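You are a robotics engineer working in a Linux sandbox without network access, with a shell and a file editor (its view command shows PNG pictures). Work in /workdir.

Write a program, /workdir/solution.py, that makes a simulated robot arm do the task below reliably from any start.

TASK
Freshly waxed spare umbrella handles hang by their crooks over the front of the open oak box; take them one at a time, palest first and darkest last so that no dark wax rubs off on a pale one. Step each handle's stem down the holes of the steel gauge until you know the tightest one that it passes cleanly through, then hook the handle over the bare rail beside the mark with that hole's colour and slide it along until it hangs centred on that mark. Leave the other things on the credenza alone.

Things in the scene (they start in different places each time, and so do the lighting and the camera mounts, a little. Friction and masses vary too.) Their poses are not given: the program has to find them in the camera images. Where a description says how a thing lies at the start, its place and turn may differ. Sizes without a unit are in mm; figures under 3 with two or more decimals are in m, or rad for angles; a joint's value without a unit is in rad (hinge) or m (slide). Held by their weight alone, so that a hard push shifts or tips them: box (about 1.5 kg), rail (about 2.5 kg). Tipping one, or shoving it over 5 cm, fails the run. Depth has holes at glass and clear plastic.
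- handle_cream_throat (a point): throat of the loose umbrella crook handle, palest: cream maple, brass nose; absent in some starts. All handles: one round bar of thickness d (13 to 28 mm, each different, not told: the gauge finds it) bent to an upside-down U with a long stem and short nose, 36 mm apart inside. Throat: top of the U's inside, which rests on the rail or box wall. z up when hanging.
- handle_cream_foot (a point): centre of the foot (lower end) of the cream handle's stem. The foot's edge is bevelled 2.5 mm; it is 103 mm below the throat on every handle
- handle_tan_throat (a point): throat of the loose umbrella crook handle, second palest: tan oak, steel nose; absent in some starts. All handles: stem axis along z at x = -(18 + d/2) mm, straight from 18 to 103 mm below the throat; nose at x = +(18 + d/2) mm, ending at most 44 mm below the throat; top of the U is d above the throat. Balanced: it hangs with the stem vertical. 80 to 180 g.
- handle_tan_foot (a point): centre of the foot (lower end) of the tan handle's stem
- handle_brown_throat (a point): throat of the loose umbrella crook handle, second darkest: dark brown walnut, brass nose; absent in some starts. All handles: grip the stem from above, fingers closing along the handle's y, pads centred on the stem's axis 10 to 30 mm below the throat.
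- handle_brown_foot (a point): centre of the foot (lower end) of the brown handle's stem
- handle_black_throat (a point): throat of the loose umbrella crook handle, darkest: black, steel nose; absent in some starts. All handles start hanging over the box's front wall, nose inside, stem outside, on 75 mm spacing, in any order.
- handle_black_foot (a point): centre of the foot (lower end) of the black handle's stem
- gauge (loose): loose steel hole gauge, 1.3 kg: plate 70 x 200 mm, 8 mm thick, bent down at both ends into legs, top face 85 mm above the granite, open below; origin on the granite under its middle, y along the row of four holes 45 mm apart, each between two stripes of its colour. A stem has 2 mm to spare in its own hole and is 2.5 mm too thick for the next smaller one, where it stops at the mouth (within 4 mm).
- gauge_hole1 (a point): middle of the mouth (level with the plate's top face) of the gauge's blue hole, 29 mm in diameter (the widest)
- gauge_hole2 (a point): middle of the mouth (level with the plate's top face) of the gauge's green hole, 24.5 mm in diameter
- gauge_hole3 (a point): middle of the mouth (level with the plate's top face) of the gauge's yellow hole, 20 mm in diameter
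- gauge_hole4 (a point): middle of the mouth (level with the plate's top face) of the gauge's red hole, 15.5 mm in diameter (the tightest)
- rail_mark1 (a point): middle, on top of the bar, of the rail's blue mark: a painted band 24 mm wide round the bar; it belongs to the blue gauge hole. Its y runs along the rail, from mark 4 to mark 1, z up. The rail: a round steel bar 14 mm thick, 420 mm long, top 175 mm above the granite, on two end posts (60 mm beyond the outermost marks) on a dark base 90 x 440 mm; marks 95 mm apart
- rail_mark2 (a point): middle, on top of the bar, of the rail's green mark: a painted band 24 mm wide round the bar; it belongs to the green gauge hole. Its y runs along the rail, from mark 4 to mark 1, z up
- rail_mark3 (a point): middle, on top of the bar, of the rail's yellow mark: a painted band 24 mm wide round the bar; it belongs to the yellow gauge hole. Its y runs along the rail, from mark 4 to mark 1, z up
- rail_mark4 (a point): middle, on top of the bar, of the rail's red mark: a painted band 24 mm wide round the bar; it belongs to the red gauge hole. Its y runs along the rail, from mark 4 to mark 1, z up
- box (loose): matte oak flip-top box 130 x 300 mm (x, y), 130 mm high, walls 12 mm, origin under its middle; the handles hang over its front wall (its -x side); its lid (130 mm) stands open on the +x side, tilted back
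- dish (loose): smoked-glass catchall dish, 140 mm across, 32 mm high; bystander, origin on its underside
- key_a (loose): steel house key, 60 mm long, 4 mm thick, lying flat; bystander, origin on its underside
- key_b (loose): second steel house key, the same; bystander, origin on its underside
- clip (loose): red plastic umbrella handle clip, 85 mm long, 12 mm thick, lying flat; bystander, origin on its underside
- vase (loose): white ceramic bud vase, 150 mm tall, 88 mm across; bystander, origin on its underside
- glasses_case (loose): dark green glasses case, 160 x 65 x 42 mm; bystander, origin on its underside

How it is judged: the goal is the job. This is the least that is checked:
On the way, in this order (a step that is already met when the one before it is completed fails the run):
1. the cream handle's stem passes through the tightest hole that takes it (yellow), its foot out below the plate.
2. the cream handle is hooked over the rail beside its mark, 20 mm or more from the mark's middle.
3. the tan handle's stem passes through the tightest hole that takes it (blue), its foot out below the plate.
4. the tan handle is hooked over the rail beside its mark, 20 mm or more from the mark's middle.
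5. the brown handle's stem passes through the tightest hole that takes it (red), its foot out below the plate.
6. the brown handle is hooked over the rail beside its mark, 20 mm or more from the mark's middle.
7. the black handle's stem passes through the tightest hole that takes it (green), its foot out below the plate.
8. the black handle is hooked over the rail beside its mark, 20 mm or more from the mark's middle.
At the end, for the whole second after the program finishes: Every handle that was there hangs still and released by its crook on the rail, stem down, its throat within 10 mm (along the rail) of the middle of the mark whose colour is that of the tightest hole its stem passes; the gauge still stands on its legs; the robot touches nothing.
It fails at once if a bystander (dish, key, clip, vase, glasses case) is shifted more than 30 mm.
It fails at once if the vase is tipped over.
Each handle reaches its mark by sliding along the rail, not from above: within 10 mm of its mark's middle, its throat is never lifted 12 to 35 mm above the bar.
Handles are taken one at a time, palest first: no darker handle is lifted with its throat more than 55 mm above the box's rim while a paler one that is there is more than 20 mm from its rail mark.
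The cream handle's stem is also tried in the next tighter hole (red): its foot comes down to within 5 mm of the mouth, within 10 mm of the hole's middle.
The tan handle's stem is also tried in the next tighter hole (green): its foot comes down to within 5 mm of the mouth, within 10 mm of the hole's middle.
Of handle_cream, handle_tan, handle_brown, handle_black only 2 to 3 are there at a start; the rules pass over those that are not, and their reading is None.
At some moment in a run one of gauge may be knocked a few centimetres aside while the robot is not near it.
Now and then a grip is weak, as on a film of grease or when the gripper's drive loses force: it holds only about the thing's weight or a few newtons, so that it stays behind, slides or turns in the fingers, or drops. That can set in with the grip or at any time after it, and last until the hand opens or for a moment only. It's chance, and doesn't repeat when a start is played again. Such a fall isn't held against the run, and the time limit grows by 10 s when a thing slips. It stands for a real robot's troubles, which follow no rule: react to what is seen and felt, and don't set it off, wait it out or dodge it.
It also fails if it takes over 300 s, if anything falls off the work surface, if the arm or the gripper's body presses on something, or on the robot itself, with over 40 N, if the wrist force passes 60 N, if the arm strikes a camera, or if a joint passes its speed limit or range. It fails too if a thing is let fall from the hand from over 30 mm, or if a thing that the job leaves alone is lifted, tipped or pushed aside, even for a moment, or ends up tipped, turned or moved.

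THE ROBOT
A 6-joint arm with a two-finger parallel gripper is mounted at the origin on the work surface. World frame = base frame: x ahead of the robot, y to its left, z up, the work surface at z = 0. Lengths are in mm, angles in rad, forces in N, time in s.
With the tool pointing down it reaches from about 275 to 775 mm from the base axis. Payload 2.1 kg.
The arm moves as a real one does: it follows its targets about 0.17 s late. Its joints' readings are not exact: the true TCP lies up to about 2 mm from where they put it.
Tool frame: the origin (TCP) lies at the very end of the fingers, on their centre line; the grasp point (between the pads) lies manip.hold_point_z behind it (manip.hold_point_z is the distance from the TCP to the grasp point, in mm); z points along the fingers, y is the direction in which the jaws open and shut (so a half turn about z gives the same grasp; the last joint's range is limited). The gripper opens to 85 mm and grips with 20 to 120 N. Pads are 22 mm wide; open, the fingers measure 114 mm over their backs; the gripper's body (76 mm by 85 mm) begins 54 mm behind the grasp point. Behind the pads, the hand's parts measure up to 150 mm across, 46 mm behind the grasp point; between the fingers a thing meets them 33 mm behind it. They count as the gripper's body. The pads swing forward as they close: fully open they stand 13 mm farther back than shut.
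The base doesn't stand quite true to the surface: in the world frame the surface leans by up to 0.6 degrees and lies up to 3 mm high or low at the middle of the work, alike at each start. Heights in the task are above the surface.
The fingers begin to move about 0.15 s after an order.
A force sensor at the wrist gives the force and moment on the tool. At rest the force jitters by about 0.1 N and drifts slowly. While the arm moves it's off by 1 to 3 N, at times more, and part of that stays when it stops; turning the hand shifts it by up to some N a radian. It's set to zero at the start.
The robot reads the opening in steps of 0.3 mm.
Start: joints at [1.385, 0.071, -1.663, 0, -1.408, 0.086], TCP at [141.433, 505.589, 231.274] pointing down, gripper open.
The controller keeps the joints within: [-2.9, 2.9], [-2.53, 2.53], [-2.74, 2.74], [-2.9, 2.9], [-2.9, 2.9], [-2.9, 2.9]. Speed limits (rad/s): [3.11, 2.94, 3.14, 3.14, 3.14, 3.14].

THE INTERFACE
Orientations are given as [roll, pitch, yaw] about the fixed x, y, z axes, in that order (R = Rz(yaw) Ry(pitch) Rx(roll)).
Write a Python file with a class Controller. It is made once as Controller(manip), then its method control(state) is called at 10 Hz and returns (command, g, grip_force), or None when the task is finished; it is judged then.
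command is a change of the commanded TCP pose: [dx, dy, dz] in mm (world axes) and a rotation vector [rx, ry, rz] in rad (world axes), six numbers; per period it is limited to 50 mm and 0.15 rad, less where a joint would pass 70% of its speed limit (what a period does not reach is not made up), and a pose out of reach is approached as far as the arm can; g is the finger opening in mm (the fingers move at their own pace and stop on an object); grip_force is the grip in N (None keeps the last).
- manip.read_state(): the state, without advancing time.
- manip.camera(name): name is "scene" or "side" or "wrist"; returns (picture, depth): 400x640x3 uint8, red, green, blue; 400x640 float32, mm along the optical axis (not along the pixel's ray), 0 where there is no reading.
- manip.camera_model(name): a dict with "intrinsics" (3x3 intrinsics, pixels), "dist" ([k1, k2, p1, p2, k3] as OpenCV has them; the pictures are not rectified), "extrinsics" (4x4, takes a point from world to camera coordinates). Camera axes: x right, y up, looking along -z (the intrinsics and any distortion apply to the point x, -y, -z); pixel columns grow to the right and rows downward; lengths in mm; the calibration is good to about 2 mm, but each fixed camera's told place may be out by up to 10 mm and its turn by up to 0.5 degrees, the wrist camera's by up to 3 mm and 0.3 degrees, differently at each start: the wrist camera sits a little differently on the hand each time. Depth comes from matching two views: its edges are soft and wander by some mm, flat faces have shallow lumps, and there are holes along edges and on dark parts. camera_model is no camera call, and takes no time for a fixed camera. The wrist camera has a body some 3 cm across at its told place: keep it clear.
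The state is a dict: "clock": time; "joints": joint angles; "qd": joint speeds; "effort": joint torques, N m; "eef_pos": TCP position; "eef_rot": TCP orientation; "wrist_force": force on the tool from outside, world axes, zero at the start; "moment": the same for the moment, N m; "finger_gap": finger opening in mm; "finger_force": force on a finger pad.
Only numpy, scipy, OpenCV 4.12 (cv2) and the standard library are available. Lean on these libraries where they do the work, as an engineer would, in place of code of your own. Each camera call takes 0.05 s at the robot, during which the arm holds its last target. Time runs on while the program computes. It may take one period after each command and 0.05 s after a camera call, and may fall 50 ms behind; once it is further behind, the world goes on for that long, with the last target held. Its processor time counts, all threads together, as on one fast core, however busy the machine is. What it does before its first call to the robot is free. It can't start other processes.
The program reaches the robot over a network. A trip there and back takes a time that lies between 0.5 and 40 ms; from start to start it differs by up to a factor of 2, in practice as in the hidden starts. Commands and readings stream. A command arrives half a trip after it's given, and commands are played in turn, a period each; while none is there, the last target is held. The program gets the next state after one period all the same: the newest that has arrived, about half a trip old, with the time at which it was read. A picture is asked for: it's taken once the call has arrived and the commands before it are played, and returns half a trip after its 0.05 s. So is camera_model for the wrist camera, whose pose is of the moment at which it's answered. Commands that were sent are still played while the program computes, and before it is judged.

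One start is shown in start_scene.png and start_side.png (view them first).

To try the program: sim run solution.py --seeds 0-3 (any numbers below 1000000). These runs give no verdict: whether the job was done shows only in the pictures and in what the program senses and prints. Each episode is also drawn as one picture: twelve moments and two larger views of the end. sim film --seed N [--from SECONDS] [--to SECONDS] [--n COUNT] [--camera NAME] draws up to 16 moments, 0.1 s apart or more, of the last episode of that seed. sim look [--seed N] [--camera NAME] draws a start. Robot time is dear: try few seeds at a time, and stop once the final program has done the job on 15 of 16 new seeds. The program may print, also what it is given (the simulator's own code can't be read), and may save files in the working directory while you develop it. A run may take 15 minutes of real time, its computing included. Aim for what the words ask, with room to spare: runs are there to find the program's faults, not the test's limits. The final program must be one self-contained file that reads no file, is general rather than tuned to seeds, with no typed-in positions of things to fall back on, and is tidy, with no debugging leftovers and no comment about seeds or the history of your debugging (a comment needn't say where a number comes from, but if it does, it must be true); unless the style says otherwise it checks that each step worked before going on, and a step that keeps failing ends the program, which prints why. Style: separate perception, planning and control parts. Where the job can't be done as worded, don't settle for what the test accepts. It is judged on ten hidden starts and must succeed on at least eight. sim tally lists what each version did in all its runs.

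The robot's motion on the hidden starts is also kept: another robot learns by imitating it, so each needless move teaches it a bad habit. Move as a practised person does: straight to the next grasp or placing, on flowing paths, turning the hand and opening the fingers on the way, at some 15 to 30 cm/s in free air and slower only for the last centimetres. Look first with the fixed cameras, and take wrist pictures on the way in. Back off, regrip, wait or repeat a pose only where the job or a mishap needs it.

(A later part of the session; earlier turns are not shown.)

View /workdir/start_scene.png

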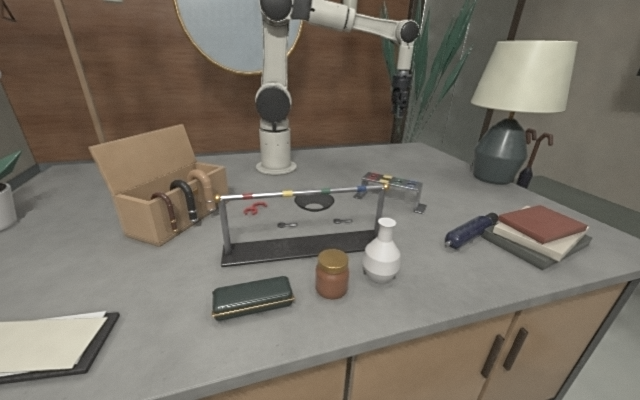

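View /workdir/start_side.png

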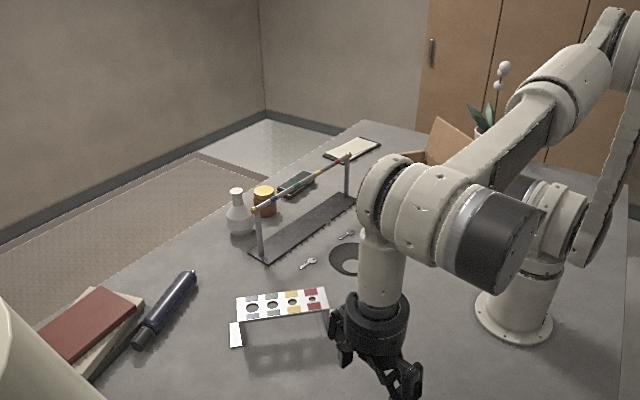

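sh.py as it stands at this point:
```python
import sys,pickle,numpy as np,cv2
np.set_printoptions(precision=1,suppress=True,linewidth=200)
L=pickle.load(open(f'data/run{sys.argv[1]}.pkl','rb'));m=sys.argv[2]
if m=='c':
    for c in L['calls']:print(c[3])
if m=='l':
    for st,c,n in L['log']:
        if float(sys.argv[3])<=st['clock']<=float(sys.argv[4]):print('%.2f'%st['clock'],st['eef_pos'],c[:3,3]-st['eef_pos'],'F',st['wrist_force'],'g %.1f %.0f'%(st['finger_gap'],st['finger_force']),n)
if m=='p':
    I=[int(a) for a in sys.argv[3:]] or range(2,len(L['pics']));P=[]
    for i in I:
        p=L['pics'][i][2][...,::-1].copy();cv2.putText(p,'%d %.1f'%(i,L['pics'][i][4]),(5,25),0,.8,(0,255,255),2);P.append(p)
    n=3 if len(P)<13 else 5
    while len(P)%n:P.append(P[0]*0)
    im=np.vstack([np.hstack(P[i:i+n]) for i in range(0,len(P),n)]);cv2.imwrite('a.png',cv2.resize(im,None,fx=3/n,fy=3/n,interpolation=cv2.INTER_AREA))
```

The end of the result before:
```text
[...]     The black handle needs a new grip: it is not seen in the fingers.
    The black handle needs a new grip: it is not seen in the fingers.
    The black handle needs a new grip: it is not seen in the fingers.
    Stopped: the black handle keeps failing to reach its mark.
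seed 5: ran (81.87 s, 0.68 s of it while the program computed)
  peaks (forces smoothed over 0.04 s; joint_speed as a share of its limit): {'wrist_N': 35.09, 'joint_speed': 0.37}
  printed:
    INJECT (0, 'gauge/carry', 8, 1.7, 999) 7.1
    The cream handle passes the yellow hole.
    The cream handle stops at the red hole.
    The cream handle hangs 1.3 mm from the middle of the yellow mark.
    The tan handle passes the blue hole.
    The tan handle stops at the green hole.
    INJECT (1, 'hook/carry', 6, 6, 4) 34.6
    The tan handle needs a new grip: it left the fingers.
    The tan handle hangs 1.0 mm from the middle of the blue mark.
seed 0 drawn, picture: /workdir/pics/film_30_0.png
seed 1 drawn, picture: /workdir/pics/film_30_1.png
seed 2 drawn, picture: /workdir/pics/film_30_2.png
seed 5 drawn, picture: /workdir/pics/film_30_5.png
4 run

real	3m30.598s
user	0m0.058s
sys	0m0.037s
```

```bash
cd /workdir; for s in 0 1 2 5; do echo == $s; python3 sh.py $s c| cut -c1-110 | tail -n +5; done; python3 - <<'E'
exec(open('h.py').read())
for st,c,n in load(5)['log']:
    if np.linalg.norm(st['wrist_force'])>10:print(round(st['clock'],1),st['eef_pos'],st['wrist_force'],st['finger_gap'],n)
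P=[load(s)['pics'][-1][2] for s in(0,1,2)];R=[]
for s in (0,1,2):
    v=vw(load(s),-1);p=to_local(v.frame@np.linalg.inv(MOUNT),v.points);im=np.full((440,640,3),255,np.uint8);q=p[abs(p[:,1])<4];q=q[(abs(q[:,0])<159)&(abs(q[:,2])<109)]
    im[220]=im[:,320]=(255,0,0);im[(q[:,2]*2+220).astype(int),(q[:,0]*2+320).astype(int)]=0;R.append(im)
cv2.imwrite('a.png',np.vstack([np.hstack(P),np.hstack(R)])[...,::-1])
E
```

View /workdir/a.png

```text
== 0
4.2 #3 find_hanging 16ms ([ 602.5 -175.4  131.1   -1.3    1.1  -92.1], 17.6, [210. 192. 162.])
6.2 #4 find_held 89ms [-26.5   1.2 -16.4 179.7  -7.5 180. ]
6.4 #5 find_held 75ms [ -24.2    0.2    4.7  178.9   -7.8 -180. ]
7.2 #6 find_hanging 19ms ([ 603.  -175.6  131.9   -0.7    0.9  -93. ], 18.2, [201. 184. 155.])
7.7 #7 find_hanging 20ms ([ 602.9 -175.1  131.3   -1.     1.2  -93.1], 17.5, [209. 191. 161.])
7.9 #8 find_hanging 15ms ([ 602.8 -175.2  131.2   -0.5    0.9  -92.8], 17.6, [208.5 191.  161. ])
8.1 #9 find_hanging 18ms ([ 602.8 -175.2  131.    -1.1    1.   -93.7], 17.7, [209. 191. 161.])
8.1 #10 find_hanging 15ms ([ 603.  -175.3  131.    -0.6    1.1  -92.9], 17.8, [209. 191. 161.])
10.2 #11 find_held 20ms [ -29.2    1.2  -30.9  179.5   -7.2 -180. ]
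11.9 #12 find_held 15ms [ -29.3    1.1  -31.   179.5   -7.6 -180. ]
11.9 #12 find_gauge 59ms [437.2 184.2  88.3   0.    0.   47.6]
12.7 #13 find_held 11ms [ -29.3    1.2  -30.9  179.6   -7.4 -180. ]
12.7 #13 find_gauge 43ms [436.8 183.5  88.3   0.    0.   47.6]
15.0 #14 find_held 20ms [ -29.4    1.   -31.   179.6   -7.6 -180. ]
17.8 #15 find_held 8ms [ -29.1    1.3  -30.9  179.5   -7.2 -180. ]
19.6 #16 find_held 11ms [ -29.3    1.1  -31.   179.8   -7.5 -180. ]
19.6 #16 find_rail 11ms [690.   31.3 175.1   0.6   0.    6.2]
23.6 #17 find_hanging 19ms ([ 692.3  -15.   176.2   -0.3   10.2 -175.4], 18.2, [163. 148. 123.])
25.4 #18 find_hanging 15ms ([ 522.  -170.7  131.9   -0.5    1.6  -97.4], 12.6, [101.  73.  62.])
27.4 #19 find_held 19ms [ -25.8    1.2  -31.4  179.3   -6.8 -180. ]
31.2 #20 find_hanging 4ms None
31.2 #20 find_caught 0ms None
31.2 #20 find_lying 551ms [ 444.  -123.8   14.    90.5  -16.2   58.6]
31.2 #20 find_glass 4ms (600, 3)
== 1
3.9 #3 find_hanging 14ms ([ 442.3 -176.7  132.3    0.4    1.2  -82.9], 17.3, [209. 191. 161.])
5.8 #4 find_held 23ms [ -29.5   -2.1  -31.1 -179.8   -6.9  180. ]
8.0 #5 find_held 16ms [ -29.3   -2.1  -30.9 -180.    -6.8  180. ]
8.0 #5 find_gauge 55ms [ 386.1  287.9   89.3    0.     0.  -119.9]
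8.8 #6 find_held 18ms [-29.4  -2.1 -31.  179.8  -6.8 180. ]
8.8 #6 find_gauge 51ms [ 385.9  285.9   89.4    0.     0.  -119.3]
11.2 #7 find_held 87ms [-15.9  -1.6  29.3 179.7  20.6 179.9]
14.1 #8 find_hanging 4ms None
14.1 #8 find_hanging 16ms ([ 348.2  272.9  100.     0.2    8.6 -128.1], 17.9, [182. 167. 141.])
14.1 #8 find_caught 19ms [ 348.2  272.9  100.     0.2    8.6 -128.1]
14.9 #9 find_hanging 16ms ([ 348.5  273.4   99.7   -0.3    8.6 -126.8], 17.5, [184. 170. 143.])
17.4 #10 find_held 16ms [ -22.3   -2.1   -8.1 -179.6  -11.7  180. ]
18.7 #11 find_held 7ms [ -21.9   -2.1   -7.7 -179.6  -11.8  179.9]
18.7 #11 find_gauge 55ms [ 390.3  294.7   89.6    0.     0.  -121. ]
19.6 #12 find_held 16ms [ -22.    -2.    -7.8 -179.6  -11.8  179.9]
19.6 #12 find_gauge 55ms [ 391.   295.5   89.3    0.     0.  -120.4]
21.9 #13 find_held 15ms [ -22.1   -2.1   -7.8 -179.6  -12.1  179.9]
24.4 #14 find_held 16ms [ -22.    -2.1   -7.7 -179.5  -12.2  179.8]
26.6 #15 find_held 12ms [ -21.8   -2.    -7.7 -179.6  -11.7  179.8]
26.6 #15 find_rail 11ms [624.5 111.4 176.7   0.3   0.   -3.5]
30.5 #16 find_hanging 20ms ([618.4  65.2 177.6   0.1  11.6 175.9], 17.8, [155. 141. 117.])
32.7 #17 find_hanging 11ms ([ 523.8 -167.1  132.2   -0.4    0.4  -82.7], 26.3, [176. 142. 111.])
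34.7 #18 find_held 27ms [ -34.4   -2.1  -26.8  179.9  -13.  -180. ]
36.6 #19 find_held 0ms None
36.9 #20 find_held 0ms None
37.0 #21 find_held 0ms None
37.0 #22 find_held 3ms None
37.1 #23 find_held 3ms None
37.1 #24 find_held 3ms None
== 2
4.4 #3 find_hanging 16ms ([ 512.5 -314.8  130.9    0.1    1.  -121.4], 12.8, [104.  74.  62.])
6.4 #4 find_held 15ms [ -26.3    0.3  -31.2  179.7   -6.8 -180. ]
9.4 #5 find_held 7ms [ -26.3    0.3  -31.1  179.7   -6.8 -180. ]
9.4 #5 find_gauge 33ms [355.4 394.4  89.8   0.    0.  -52.6]
10.4 #6 find_held 79ms [ -34.3   -2.7   11.7 -178.1  -14.6  180. ]
10.4 #6 find_gauge 43ms [354.8 393.1  89.9   0.    0.  -52.3]
13.1 #7 find_hanging 5ms None
13.1 #7 find_hanging 18ms ([ 274.8  353.1  111.7    2.1    8.8 -179.6], 12.5, [85. 58. 49.])
13.1 #7 find_caught 18ms [ 274.8  353.1  111.7    2.1    8.8 -179.6]
14.4 #8 find_hanging 11ms ([274.  355.3 111.3   2.1   8.9 179.8], 12.2, [93. 65. 55.])
19.7 #9 find_hanging 28ms ([273.  355.8 102.9  -6.4   9.5 168.7], 21.0, [93. 65. 55.])
21.1 #10 find_hanging 24ms ([273.1 354.6 112.2  -2.8  10.4 177.8], 12.2, [93. 65. 55.])
23.7 #11 find_held 83ms [ -17.     0.7  -18.   178.7   10.5 -180. ]
24.7 #12 find_held 15ms [ -16.3    1.1  -17.8 -179.3   12.1 -180. ]
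24.7 #12 find_gauge 39ms [344.7 390.9  90.4   0.    0.  -53.7]
25.6 #13 find_held 8ms [ -16.4    0.7  -17.8 -178.3   12.  -180. ]
25.6 #13 find_gauge 31ms [344.4 390.9  89.1   0.    0.  -53.7]
28.0 #14 find_held 20ms [ -17.     0.4  -18.1 -179.8   10.8 -180. ]
31.3 #15 find_held 15ms [ -16.5    0.8  -17.9 -178.7   11.9 -180. ]
31.3 #15 find_rail 12ms [650.8  13.9 175.1   0.4   0.    2. ]
33.5 #16 find_held 15ms [ -16.5    0.3  -17.9 -178.1   11.8 -180. ]
34.3 #17 find_hanging 15ms ([ 651.5  -92.5  176.6   -2.5    7.7 -177.1], 12.4, [74. 54. 46.])
34.9 #18 find_hanging 17ms ([ 651.1  -92.4  175.1   -0.9    7.9 -175.2], 12.6, [102.  72.  61.])
35.0 #19 find_hanging 19ms ([ 650.8  -92.5  174.7   -1.1    9.6 -175.5], 12.9, [102.  72.  61.])
35.2 #20 find_hanging 15ms ([ 651.2  -92.5  174.6   -1.4    8.5 -175.3], 13.0, [102.  72.  61.])
35.4 #21 find_hanging 15ms ([ 650.7  -92.5  174.6   -2.1    9.4 -176. ], 13.0, [102.  72.  61.])
35.5 #22 find_hanging 15ms ([ 650.7  -92.5  174.9   -2.     9.9 -174.6], 12.7, [102.  72.  61.])
35.7 #23 find_hanging 15ms ([ 650.7  -92.7  174.9   -1.7    9.7 -175.2], 12.7, [102.  72.  61.])
35.9 #24 find_hanging 16ms ([ 650.7  -92.5  174.6   -1.7    9.9 -176. ], 12.9, [102.  72.  61.])
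36.0 #25 find_hanging 7ms ([ 650.5  -92.6  174.3   -1.8   10.  -174.9], 13.2, [101.  72.  61.])
36.2 #26 find_hanging 16ms ([ 650.1  -92.7  175.    -1.5   11.6 -175.5], 12.5, [102.  72.  61.])
36.4 #27 find_hanging 20ms ([ 650.8  -92.8  174.8   -0.2    9.7 -175.2], 12.8, [102.  72.  61.])
36.5 #28 find_hanging 12ms ([ 650.5  -92.5  174.9   -1.8   10.3 -176.1], 12.7, [102.  72.  61.])
36.7 #29 find_hanging 15ms ([ 650.5  -92.8  174.9   -0.6   10.1 -175.2], 12.6, [102.  72.  61.])
36.8 #30 find_hanging 16ms ([ 650.9  -92.6  174.8   -1.1    9.2 -174.8], 12.8, [102.  72.  61.])
37.0 #31 find_hanging 16ms ([ 651.1  -92.5  175.1   -1.6    8.9 -175.1], 12.5, [102.  72.  61.])
37.2 #32 find_hanging 16ms ([ 650.6  -92.6  174.7   -0.9    9.9 -175.5], 12.9, [102.  73.  61.])
37.3 #33 find_hanging 12ms ([ 650.9  -92.7  174.7   -0.8    9.3 -174.8], 13.0, [101.  72.  61.])
37.5 #34 find_hanging 11ms ([ 650.7  -92.6  174.6   -1.7    9.5 -175.9], 13.0, [102.  72.  61.])
37.6 #35 find_hanging 7ms ([ 650.7  -92.7  175.3   -0.3    9.7 -175.8], 12.4, [102.  72.  61.])
41.2 #36 find_hanging 12ms ([ 653.5 -128.1  176.4   -0.8    7.2 -176. ], 13.1, [79. 59. 50.])
42.7 #37 find_hanging 11ms ([ 385.6 -232.1  132.7   -0.    -0.4 -126. ], 21.4, [66. 59. 53.])
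44.6 #38 find_held 12ms [-31.6   0.3 -30.2 179.8  -8.  180. ]
47.4 #39 find_held 0ms None
47.7 #40 find_held 0ms None
47.7 #41 find_held 0ms None
47.8 #42 find_held 0ms None
47.9 #43 find_held 3ms None
47.9 #44 find_held 3ms None
== 5
4.4 #3 find_hanging 17ms ([ 447.3 -379.9  129.4   -0.4   -0.3 -152.1], 17.3, [212. 196. 164.])
6.4 #4 find_held 26ms [ -29.6    0.5  -31.1 -179.9   -8.  -180. ]
9.0 #5 find_held 7ms [ -29.8    0.4  -31.4 -179.7   -8.5 -180. ]
9.0 #5 find_gauge 27ms [384.7 239.2  87.3   0.    0.   33.4]
9.9 #6 find_held 15ms [ -29.6    0.3  -31.2 -179.5   -8.3 -180. ]
9.9 #6 find_gauge 51ms [383.9 239.1  87.3   0.    0.   33.6]
12.3 #7 find_held 19ms [ -29.7    0.6  -31.3 -179.9   -8.4 -180. ]
15.0 #8 find_held 11ms [ -29.7    0.4  -31.1 -179.8   -8.5 -180. ]
17.2 #9 find_held 16ms [ -29.7    0.5  -30.9 -179.9   -9.  -180. ]
17.2 #9 find_rail 7ms [684.5 -47.2 173.8   0.3   0.    4.7]
21.2 #10 find_hanging 19ms ([ 685.7  -93.4  174.7    0.3   10.2 -177.4], 17.9, [165.5 152.  125. ])
22.8 #11 find_hanging 7ms ([ 403.6 -317.6  130.    -0.6   -0.5 -150.2], 26.6, [162. 131. 101.])
24.8 #12 find_held 19ms [-33.2   0.7 -30.8 180.   -7.9 180. ]
27.4 #13 find_held 16ms [ -34.2    0.7  -22.2 -179.9  -18.6  180. ]
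27.4 #13 find_gauge 43ms [448.1 223.6  86.7   0.    0.   33.5]
28.7 #14 find_held 19ms [ -34.5    0.7  -22.6 -179.9  -18.8  180. ]
28.7 #14 find_gauge 51ms [447.3 223.9  86.4   0.    0.   33.7]
31.1 #15 find_held 15ms [-34.5   0.7 -22.4 180.  -18.9 180. ]
33.8 #16 find_held 22ms [ -34.5    0.7  -22.2 -179.8  -19.   180. ]
37.5 #17 find_hanging 7ms None
37.5 #17 find_caught 0ms None
37.5 #17 find_lying 590ms [618.3 203.9  13.8  90.5   0.3   3. ]
37.5 #17 find_glass 0ms (600, 3)
52.7 #18 find_hanging 23ms None
52.7 #18 find_caught 4ms None
52.7 #18 find_lying 423ms [ 580.7  283.8   15.1   89.3    0.  -160.7]
52.7 #18 find_glass 0ms (600, 3)
60.4 #19 find_rail 11ms [683.4 -46.5 173.8   0.3   0.    4.7]
72.6 #20 find_hanging 19ms ([ 671.5   48.2  176.4    0.6    8.6 -154.2], 26.6, [148. 118.  89.])
72.8 #21 find_hanging 11ms ([ 671.1   47.8  176.2    0.2    8.8 -153.1], 26.6, [147. 117.  89.])
72.9 #22 find_hanging 11ms ([ 671.    47.9  175.7    1.    13.5 -153.1], 27.0, [145. 116.  88.])
73.1 #23 find_hanging 8ms ([ 670.    47.3  176.2    1.1   15.4 -153.6], 26.3, [145. 115.  88.])
73.3 #24 find_hanging 15ms ([ 669.5   47.   176.     0.1   15.3 -153.3], 26.5, [147. 117.  89.])
73.4 #25 find_hanging 7ms ([ 669.8   47.4  175.8    0.1   15.3 -153.5], 26.6, [147. 117.  89.])
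73.6 #26 find_hanging 12ms ([ 670.2   47.4  175.9    1.    15.6 -153.3], 26.6, [145. 115.  88.])
73.8 #27 find_hanging 12ms ([ 669.8   47.1  176.2    0.6   15.  -153.1], 26.4, [147. 117.  89.])
73.9 #28 find_hanging 7ms ([ 669.9   47.2  176.1    0.1   14.8 -153.6], 26.4, [147. 117.  89.])
74.1 #29 find_hanging 12ms ([ 670.    47.1  176.3    0.8   15.6 -153.1], 26.2, [145. 115.  88.])
74.2 #30 find_hanging 16ms ([ 669.9   47.4  176.1    0.4   15.3 -153.5], 26.4, [146. 116.  88.])
74.4 #31 find_hanging 16ms ([ 670.    47.3  176.     0.6   14.9 -153.3], 26.5, [148. 117.  90.])
76.1 #32 find_hanging 7ms ([ 671.8   45.4  174.2    0.2   14.6 -153.8], 26.7, [164. 132. 102.])
79.8 #33 find_hanging 7ms ([ 667.5   94.1  174.2    0.3   14.5 -153.4], 26.9, [111.  90.  70.])
80.4 #34 find_hanging 11ms ([ 667.5   94.2  174.1    0.8   14.2 -153.2], 26.9, [156. 126.  98.])
80.6 #35 find_hanging 8ms ([ 667.4   94.2  174.1    0.7   14.2 -153.3], 27.1, [158. 127.  99.])
33.8 [429.3 241.8 154.2] [ 2.   0.4 10.4] 25.125 sort/gauge/try_hole/follow
42.1 [584.1 233.8   0.4] [-10.7  -0.4  34.1] 36.515 sort/recover/take_lying/close_on/set_fingers
42.2 [584.5 234.1   1.5] [-10.4  -3.8  28.4] 24.79 sort/recover/take_lying/close_on/set_fingers
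42.3 [584.5 234.1   1.5] [-10.6  -4.   21.5] 24.79 sort/recover/take_lying/follow
42.4 [584.5 234.1   1.5] [-10.9  -4.1  21.5] 24.79 sort/recover/take_lying/follow
42.5 [584.4 234.1   1.6] [-7.8 -1.9  9.5] 24.79 sort/recover/take_lying/follow
```

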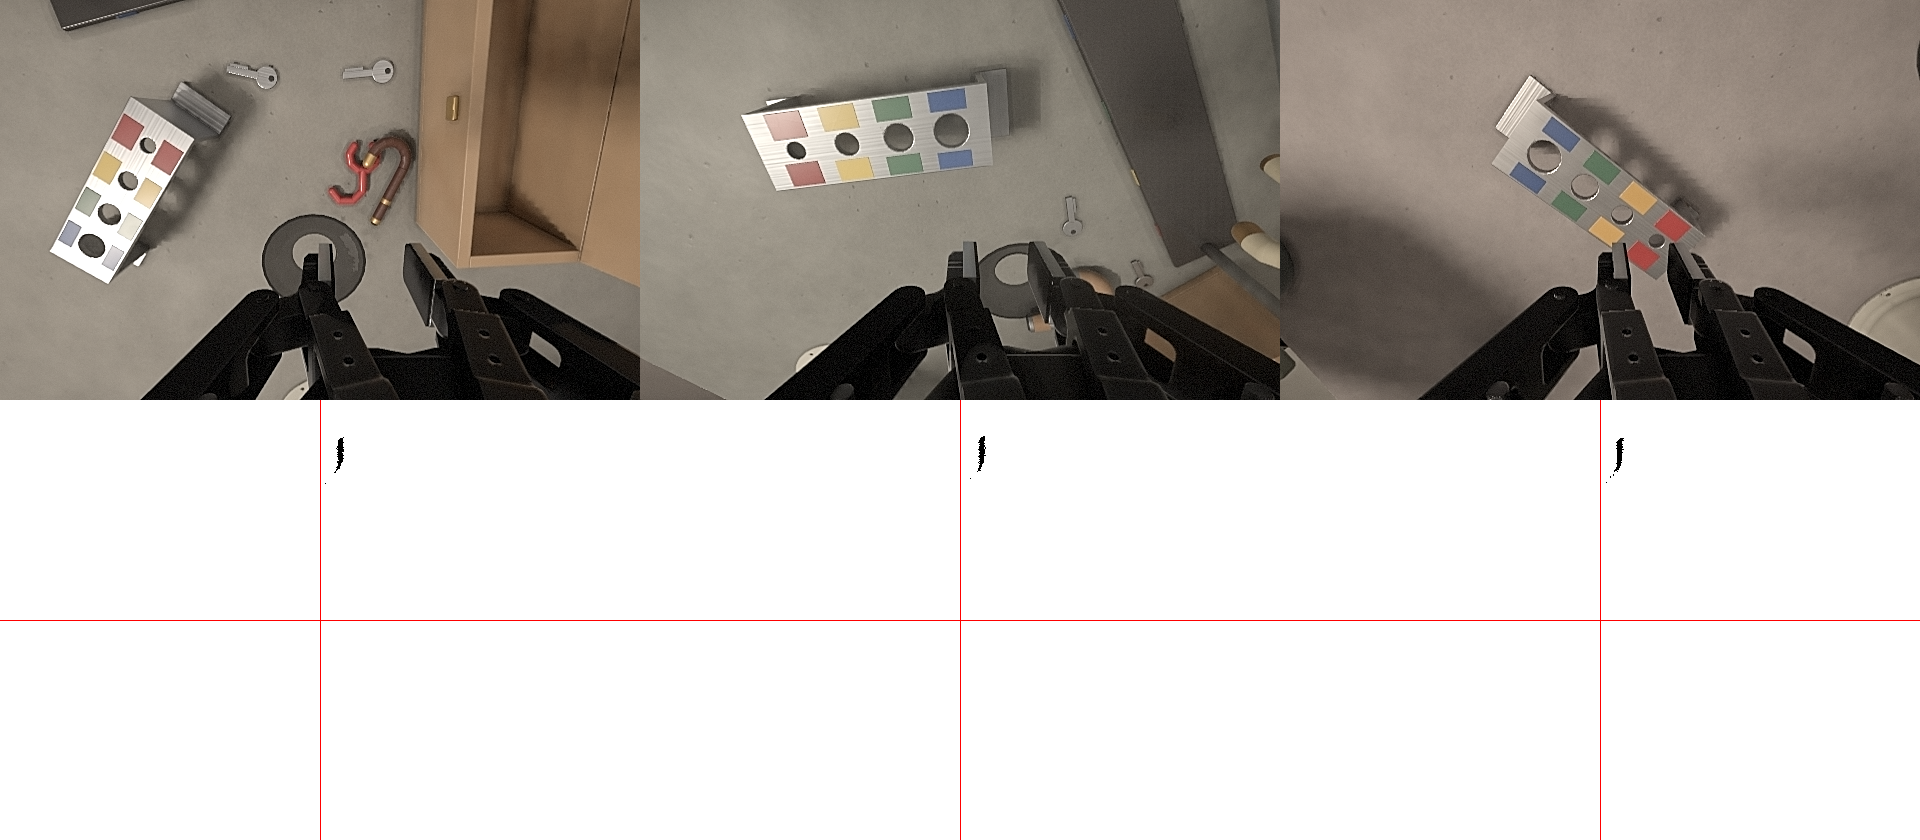

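```bash
cd /workdir; python3 sh.py 5 l 24.2 27.5; python3 sh.py 1 l 33.9 35; sim film --seed 5 --from 24.6 --to 27.4 --n 12 --camera wrist
```

```text
24.23 [ 428.4 -303.3   95. ] [-0.3 -0.  -0.8] F [0.9 0.2 3.3] g 25.5 78 sort/grip/close_on/set_fingers
24.32 [ 428.4 -303.3   95. ] [-0.3  0.   1.7] F [0.9 0.5 3.4] g 25.5 78 sort/lift/follow
24.43 [ 428.4 -303.3   95. ] [-0.3  0.   9.2] F [0.8 0.5 4.2] g 25.5 78 sort/lift/follow
24.52 [ 427.9 -303.1   95.2] [ 0.2 -0.2 21.5] F [ 0.9 -0.4 -0.9] g 25.5 80 sort/lift/follow
24.62 [ 426.8 -302.7   99. ] [ 1.3 -0.6 32.7] F [ 0.7  0.  -3.3] g 25.5 81 sort/lift/follow
24.73 [ 427.3 -302.9  109.1] [ 0.8 -0.4 39.6] F [ 0.5 -0.4 -3.9] g 25.5 81 sort/gauge/carry/follow
24.89 [ 428.8 -303.6  129.5] [-0.6  0.3 40.2] F [ 0.7 -0.1 -0.4] g 25.5 81 sort/gauge/carry/follow
24.99 [ 427.8 -303.   140.4] [ 0.3 -0.3 54.4] F [ 0.4 -0.  -2.2] g 25.5 81 sort/gauge/carry/follow
25.09 [ 427.8 -303.1  157.6] [-0.   1.9 62. ] F [ 2.  -0.1 -1.9] g 25.5 81 sort/gauge/carry/follow
25.19 [ 428.1 -303.2  179.8] [-1.5 10.7 57.9] F [ 2.5 -1.8 -2.1] g 25.5 81 sort/gauge/carry/follow
25.29 [ 428.  -302.5  203.9] [-3.9 27.6 43.1] F [ 0.7 -0.3 -1.9] g 25.5 81 sort/gauge/carry/follow
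25.39 [ 427.3 -297.4  224.9] [-6.6 46.9 24.4] F [-0.2 -0.9 -0.3] g 25.5 81 sort/gauge/carry/follow
25.49 [ 425.8 -285.2  239.4] [-8.9 61.4  9.6] F [ 1.5 -1.6  0.1] g 25.5 81 sort/gauge/carry/follow
25.59 [ 423.4 -265.6  247. ] [-10.3  68.4   1. ] F [ 0.1 -0.4 -2. ] g 25.5 81 sort/gauge/carry/follow
25.69 [ 420.1 -241.   249.5] [-10.7  70.5  -3.2] F [ 2.3  0.4 -1.3] g 25.5 81 sort/gauge/carry/follow
25.79 [ 416.6 -214.7  249.8] [-11.   70.8  -5.8] F [ 0.9 -1.6 -1. ] g 25.5 81 sort/gauge/carry/follow
25.89 [ 413.  -188.1  248.9] [-11.1  70.8  -7.2] F [-0.3 -0.1 -1.7] g 25.5 81 sort/gauge/carry/follow
25.99 [ 409.3 -161.5  247.1] [-11.2  70.8  -7.8] F [ 0.7 -0.8 -1.4] g 25.5 81 sort/gauge/carry/follow
26.09 [ 405.6 -134.8  244.9] [-11.2  70.7  -7.9] F [-1.4 -0.4 -0.5] g 25.5 81 sort/gauge/carry/follow
26.19 [ 401.9 -108.2  242.6] [-11.3  70.7  -8. ] F [-0.1 -0.   0.8] g 26.1 33 sort/gauge/carry/follow
26.29 [398.2 -81.6 240.2] [-11.4  70.7  -7.9] F [ 0.3 -0.2 -1.2] g 25.1 81 sort/gauge/carry/follow
26.39 [394.5 -54.9 237.8] [-11.4  70.7  -7.9] F [ 0.  -1.3 -2.4] g 25.1 81 sort/gauge/carry/follow
26.49 [390.8 -28.3 235.5] [-11.5  70.6  -7.9] F [ 1.9  1.1 -3.1] g 25.1 81 sort/gauge/carry/follow
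26.59 [387.   -1.7 233.1] [-11.4  70.6  -8. ] F [ 0.8  0.9 -3.2] g 25.1 81 sort/gauge/carry/follow
26.69 [383.   24.9 230.8] [-11.2  70.7  -8. ] F [-0.2 -0.2 -2.4] g 25.1 81 sort/gauge/carry/follow
26.79 [379.3  51.5 228.6] [-11.3  70.7  -8.1] F [-2.  -0.9 -2.1] g 25.1 81 sort/gauge/carry/follow
26.89 [375.4  78.  226.3] [-11.1  70.7  -8.2] F [ 1.   0.4 -0.1] g 25.1 81 sort/gauge/carry/follow
26.99 [371.3 104.5 223.7] [-10.8  70.9  -7.9] F [ 1.6 -0.8 -2. ] g 25.1 81 sort/gauge/carry/follow
27.09 [367.6 131.1 221.3] [-10.8  70.9  -7.9] F [ 1.5 -0.6 -1.3] g 25.1 81 sort/gauge/carry/follow
27.19 [363.9 157.7 219. ] [-10.9  70.9  -8. ] F [ 0.4  0.8 -0. ] g 25.1 81 sort/gauge/carry/follow
27.29 [360.1 184.2 216.7] [-10.9  71.   -8. ] F [ 1.8  0.6 -1.1] g 25.1 81 sort/gauge/carry/follow
27.39 [356.4 210.8 214.4] [-8.5 66.1 -8.1] F [ 0.3  0.7 -3.3] g 25.1 81 sort/gauge/line_up/follow
33.91 [ 520.  -138.3   97.8] [-0.1 -0.2 -1. ] F [0.  0.3 0.1] g 45.6 0 sort/grip/close_on/set_fingers
34.01 [ 520.2 -138.3   97.7] [-0.3 -0.2 -0.8] F [ 2.2  1.  -0. ] g 30.8 0 sort/grip/close_on/set_fingers
34.11 [ 520.3 -138.3   97.7] [-0.4 -0.1 -0.8] F [0.1 1.6 3.4] g 25.5 78 sort/grip/close_on/set_fingers
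34.21 [ 520.3 -138.3   97.7] [-0.4 -0.1  1.7] F [1.3 0.9 1.6] g 25.5 78 sort/lift/follow
34.31 [ 520.2 -138.3   97.5] [-0.3 -0.1  9.4] F [0.5 0.5 0.8] g 26.5 28 sort/lift/follow
34.41 [ 519.5 -138.3   97.6] [ 0.4 -0.1 21.7] F [-0.1  0.9 -1.1] g 26.5 22 sort/lift/follow
34.51 [ 518.6 -138.4  101.7] [ 1.4 -0.1 32.7] F [ 1.1  1.  -3.5] g 25.5 79 sort/lift/follow
34.61 [ 519.2 -138.3  111.8] [ 0.8 -0.1 39.4] F [-0.1  0.4 -1.2] g 25.5 81 sort/gauge/carry/follow
34.77 [ 520.7 -138.5  131.6] [-0.7  0.  40.2] F [-0.  -1.1 -1.3] g 25.5 81 sort/gauge/carry/follow
34.87 [ 519.7 -138.3  142.8] [ 0.2 -0.1 53.3] F [ 0.3 -0.6 -3.5] g 25.5 81 sort/gauge/carry/follow
34.97 [ 519.7 -138.4  159.8] [-0.1  1.8 60.5] F [ 0.2 -0.4 -0.7] g 25.5 81 sort/gauge/carry/follow
picture: /workdir/pics/part_3_5.png
```

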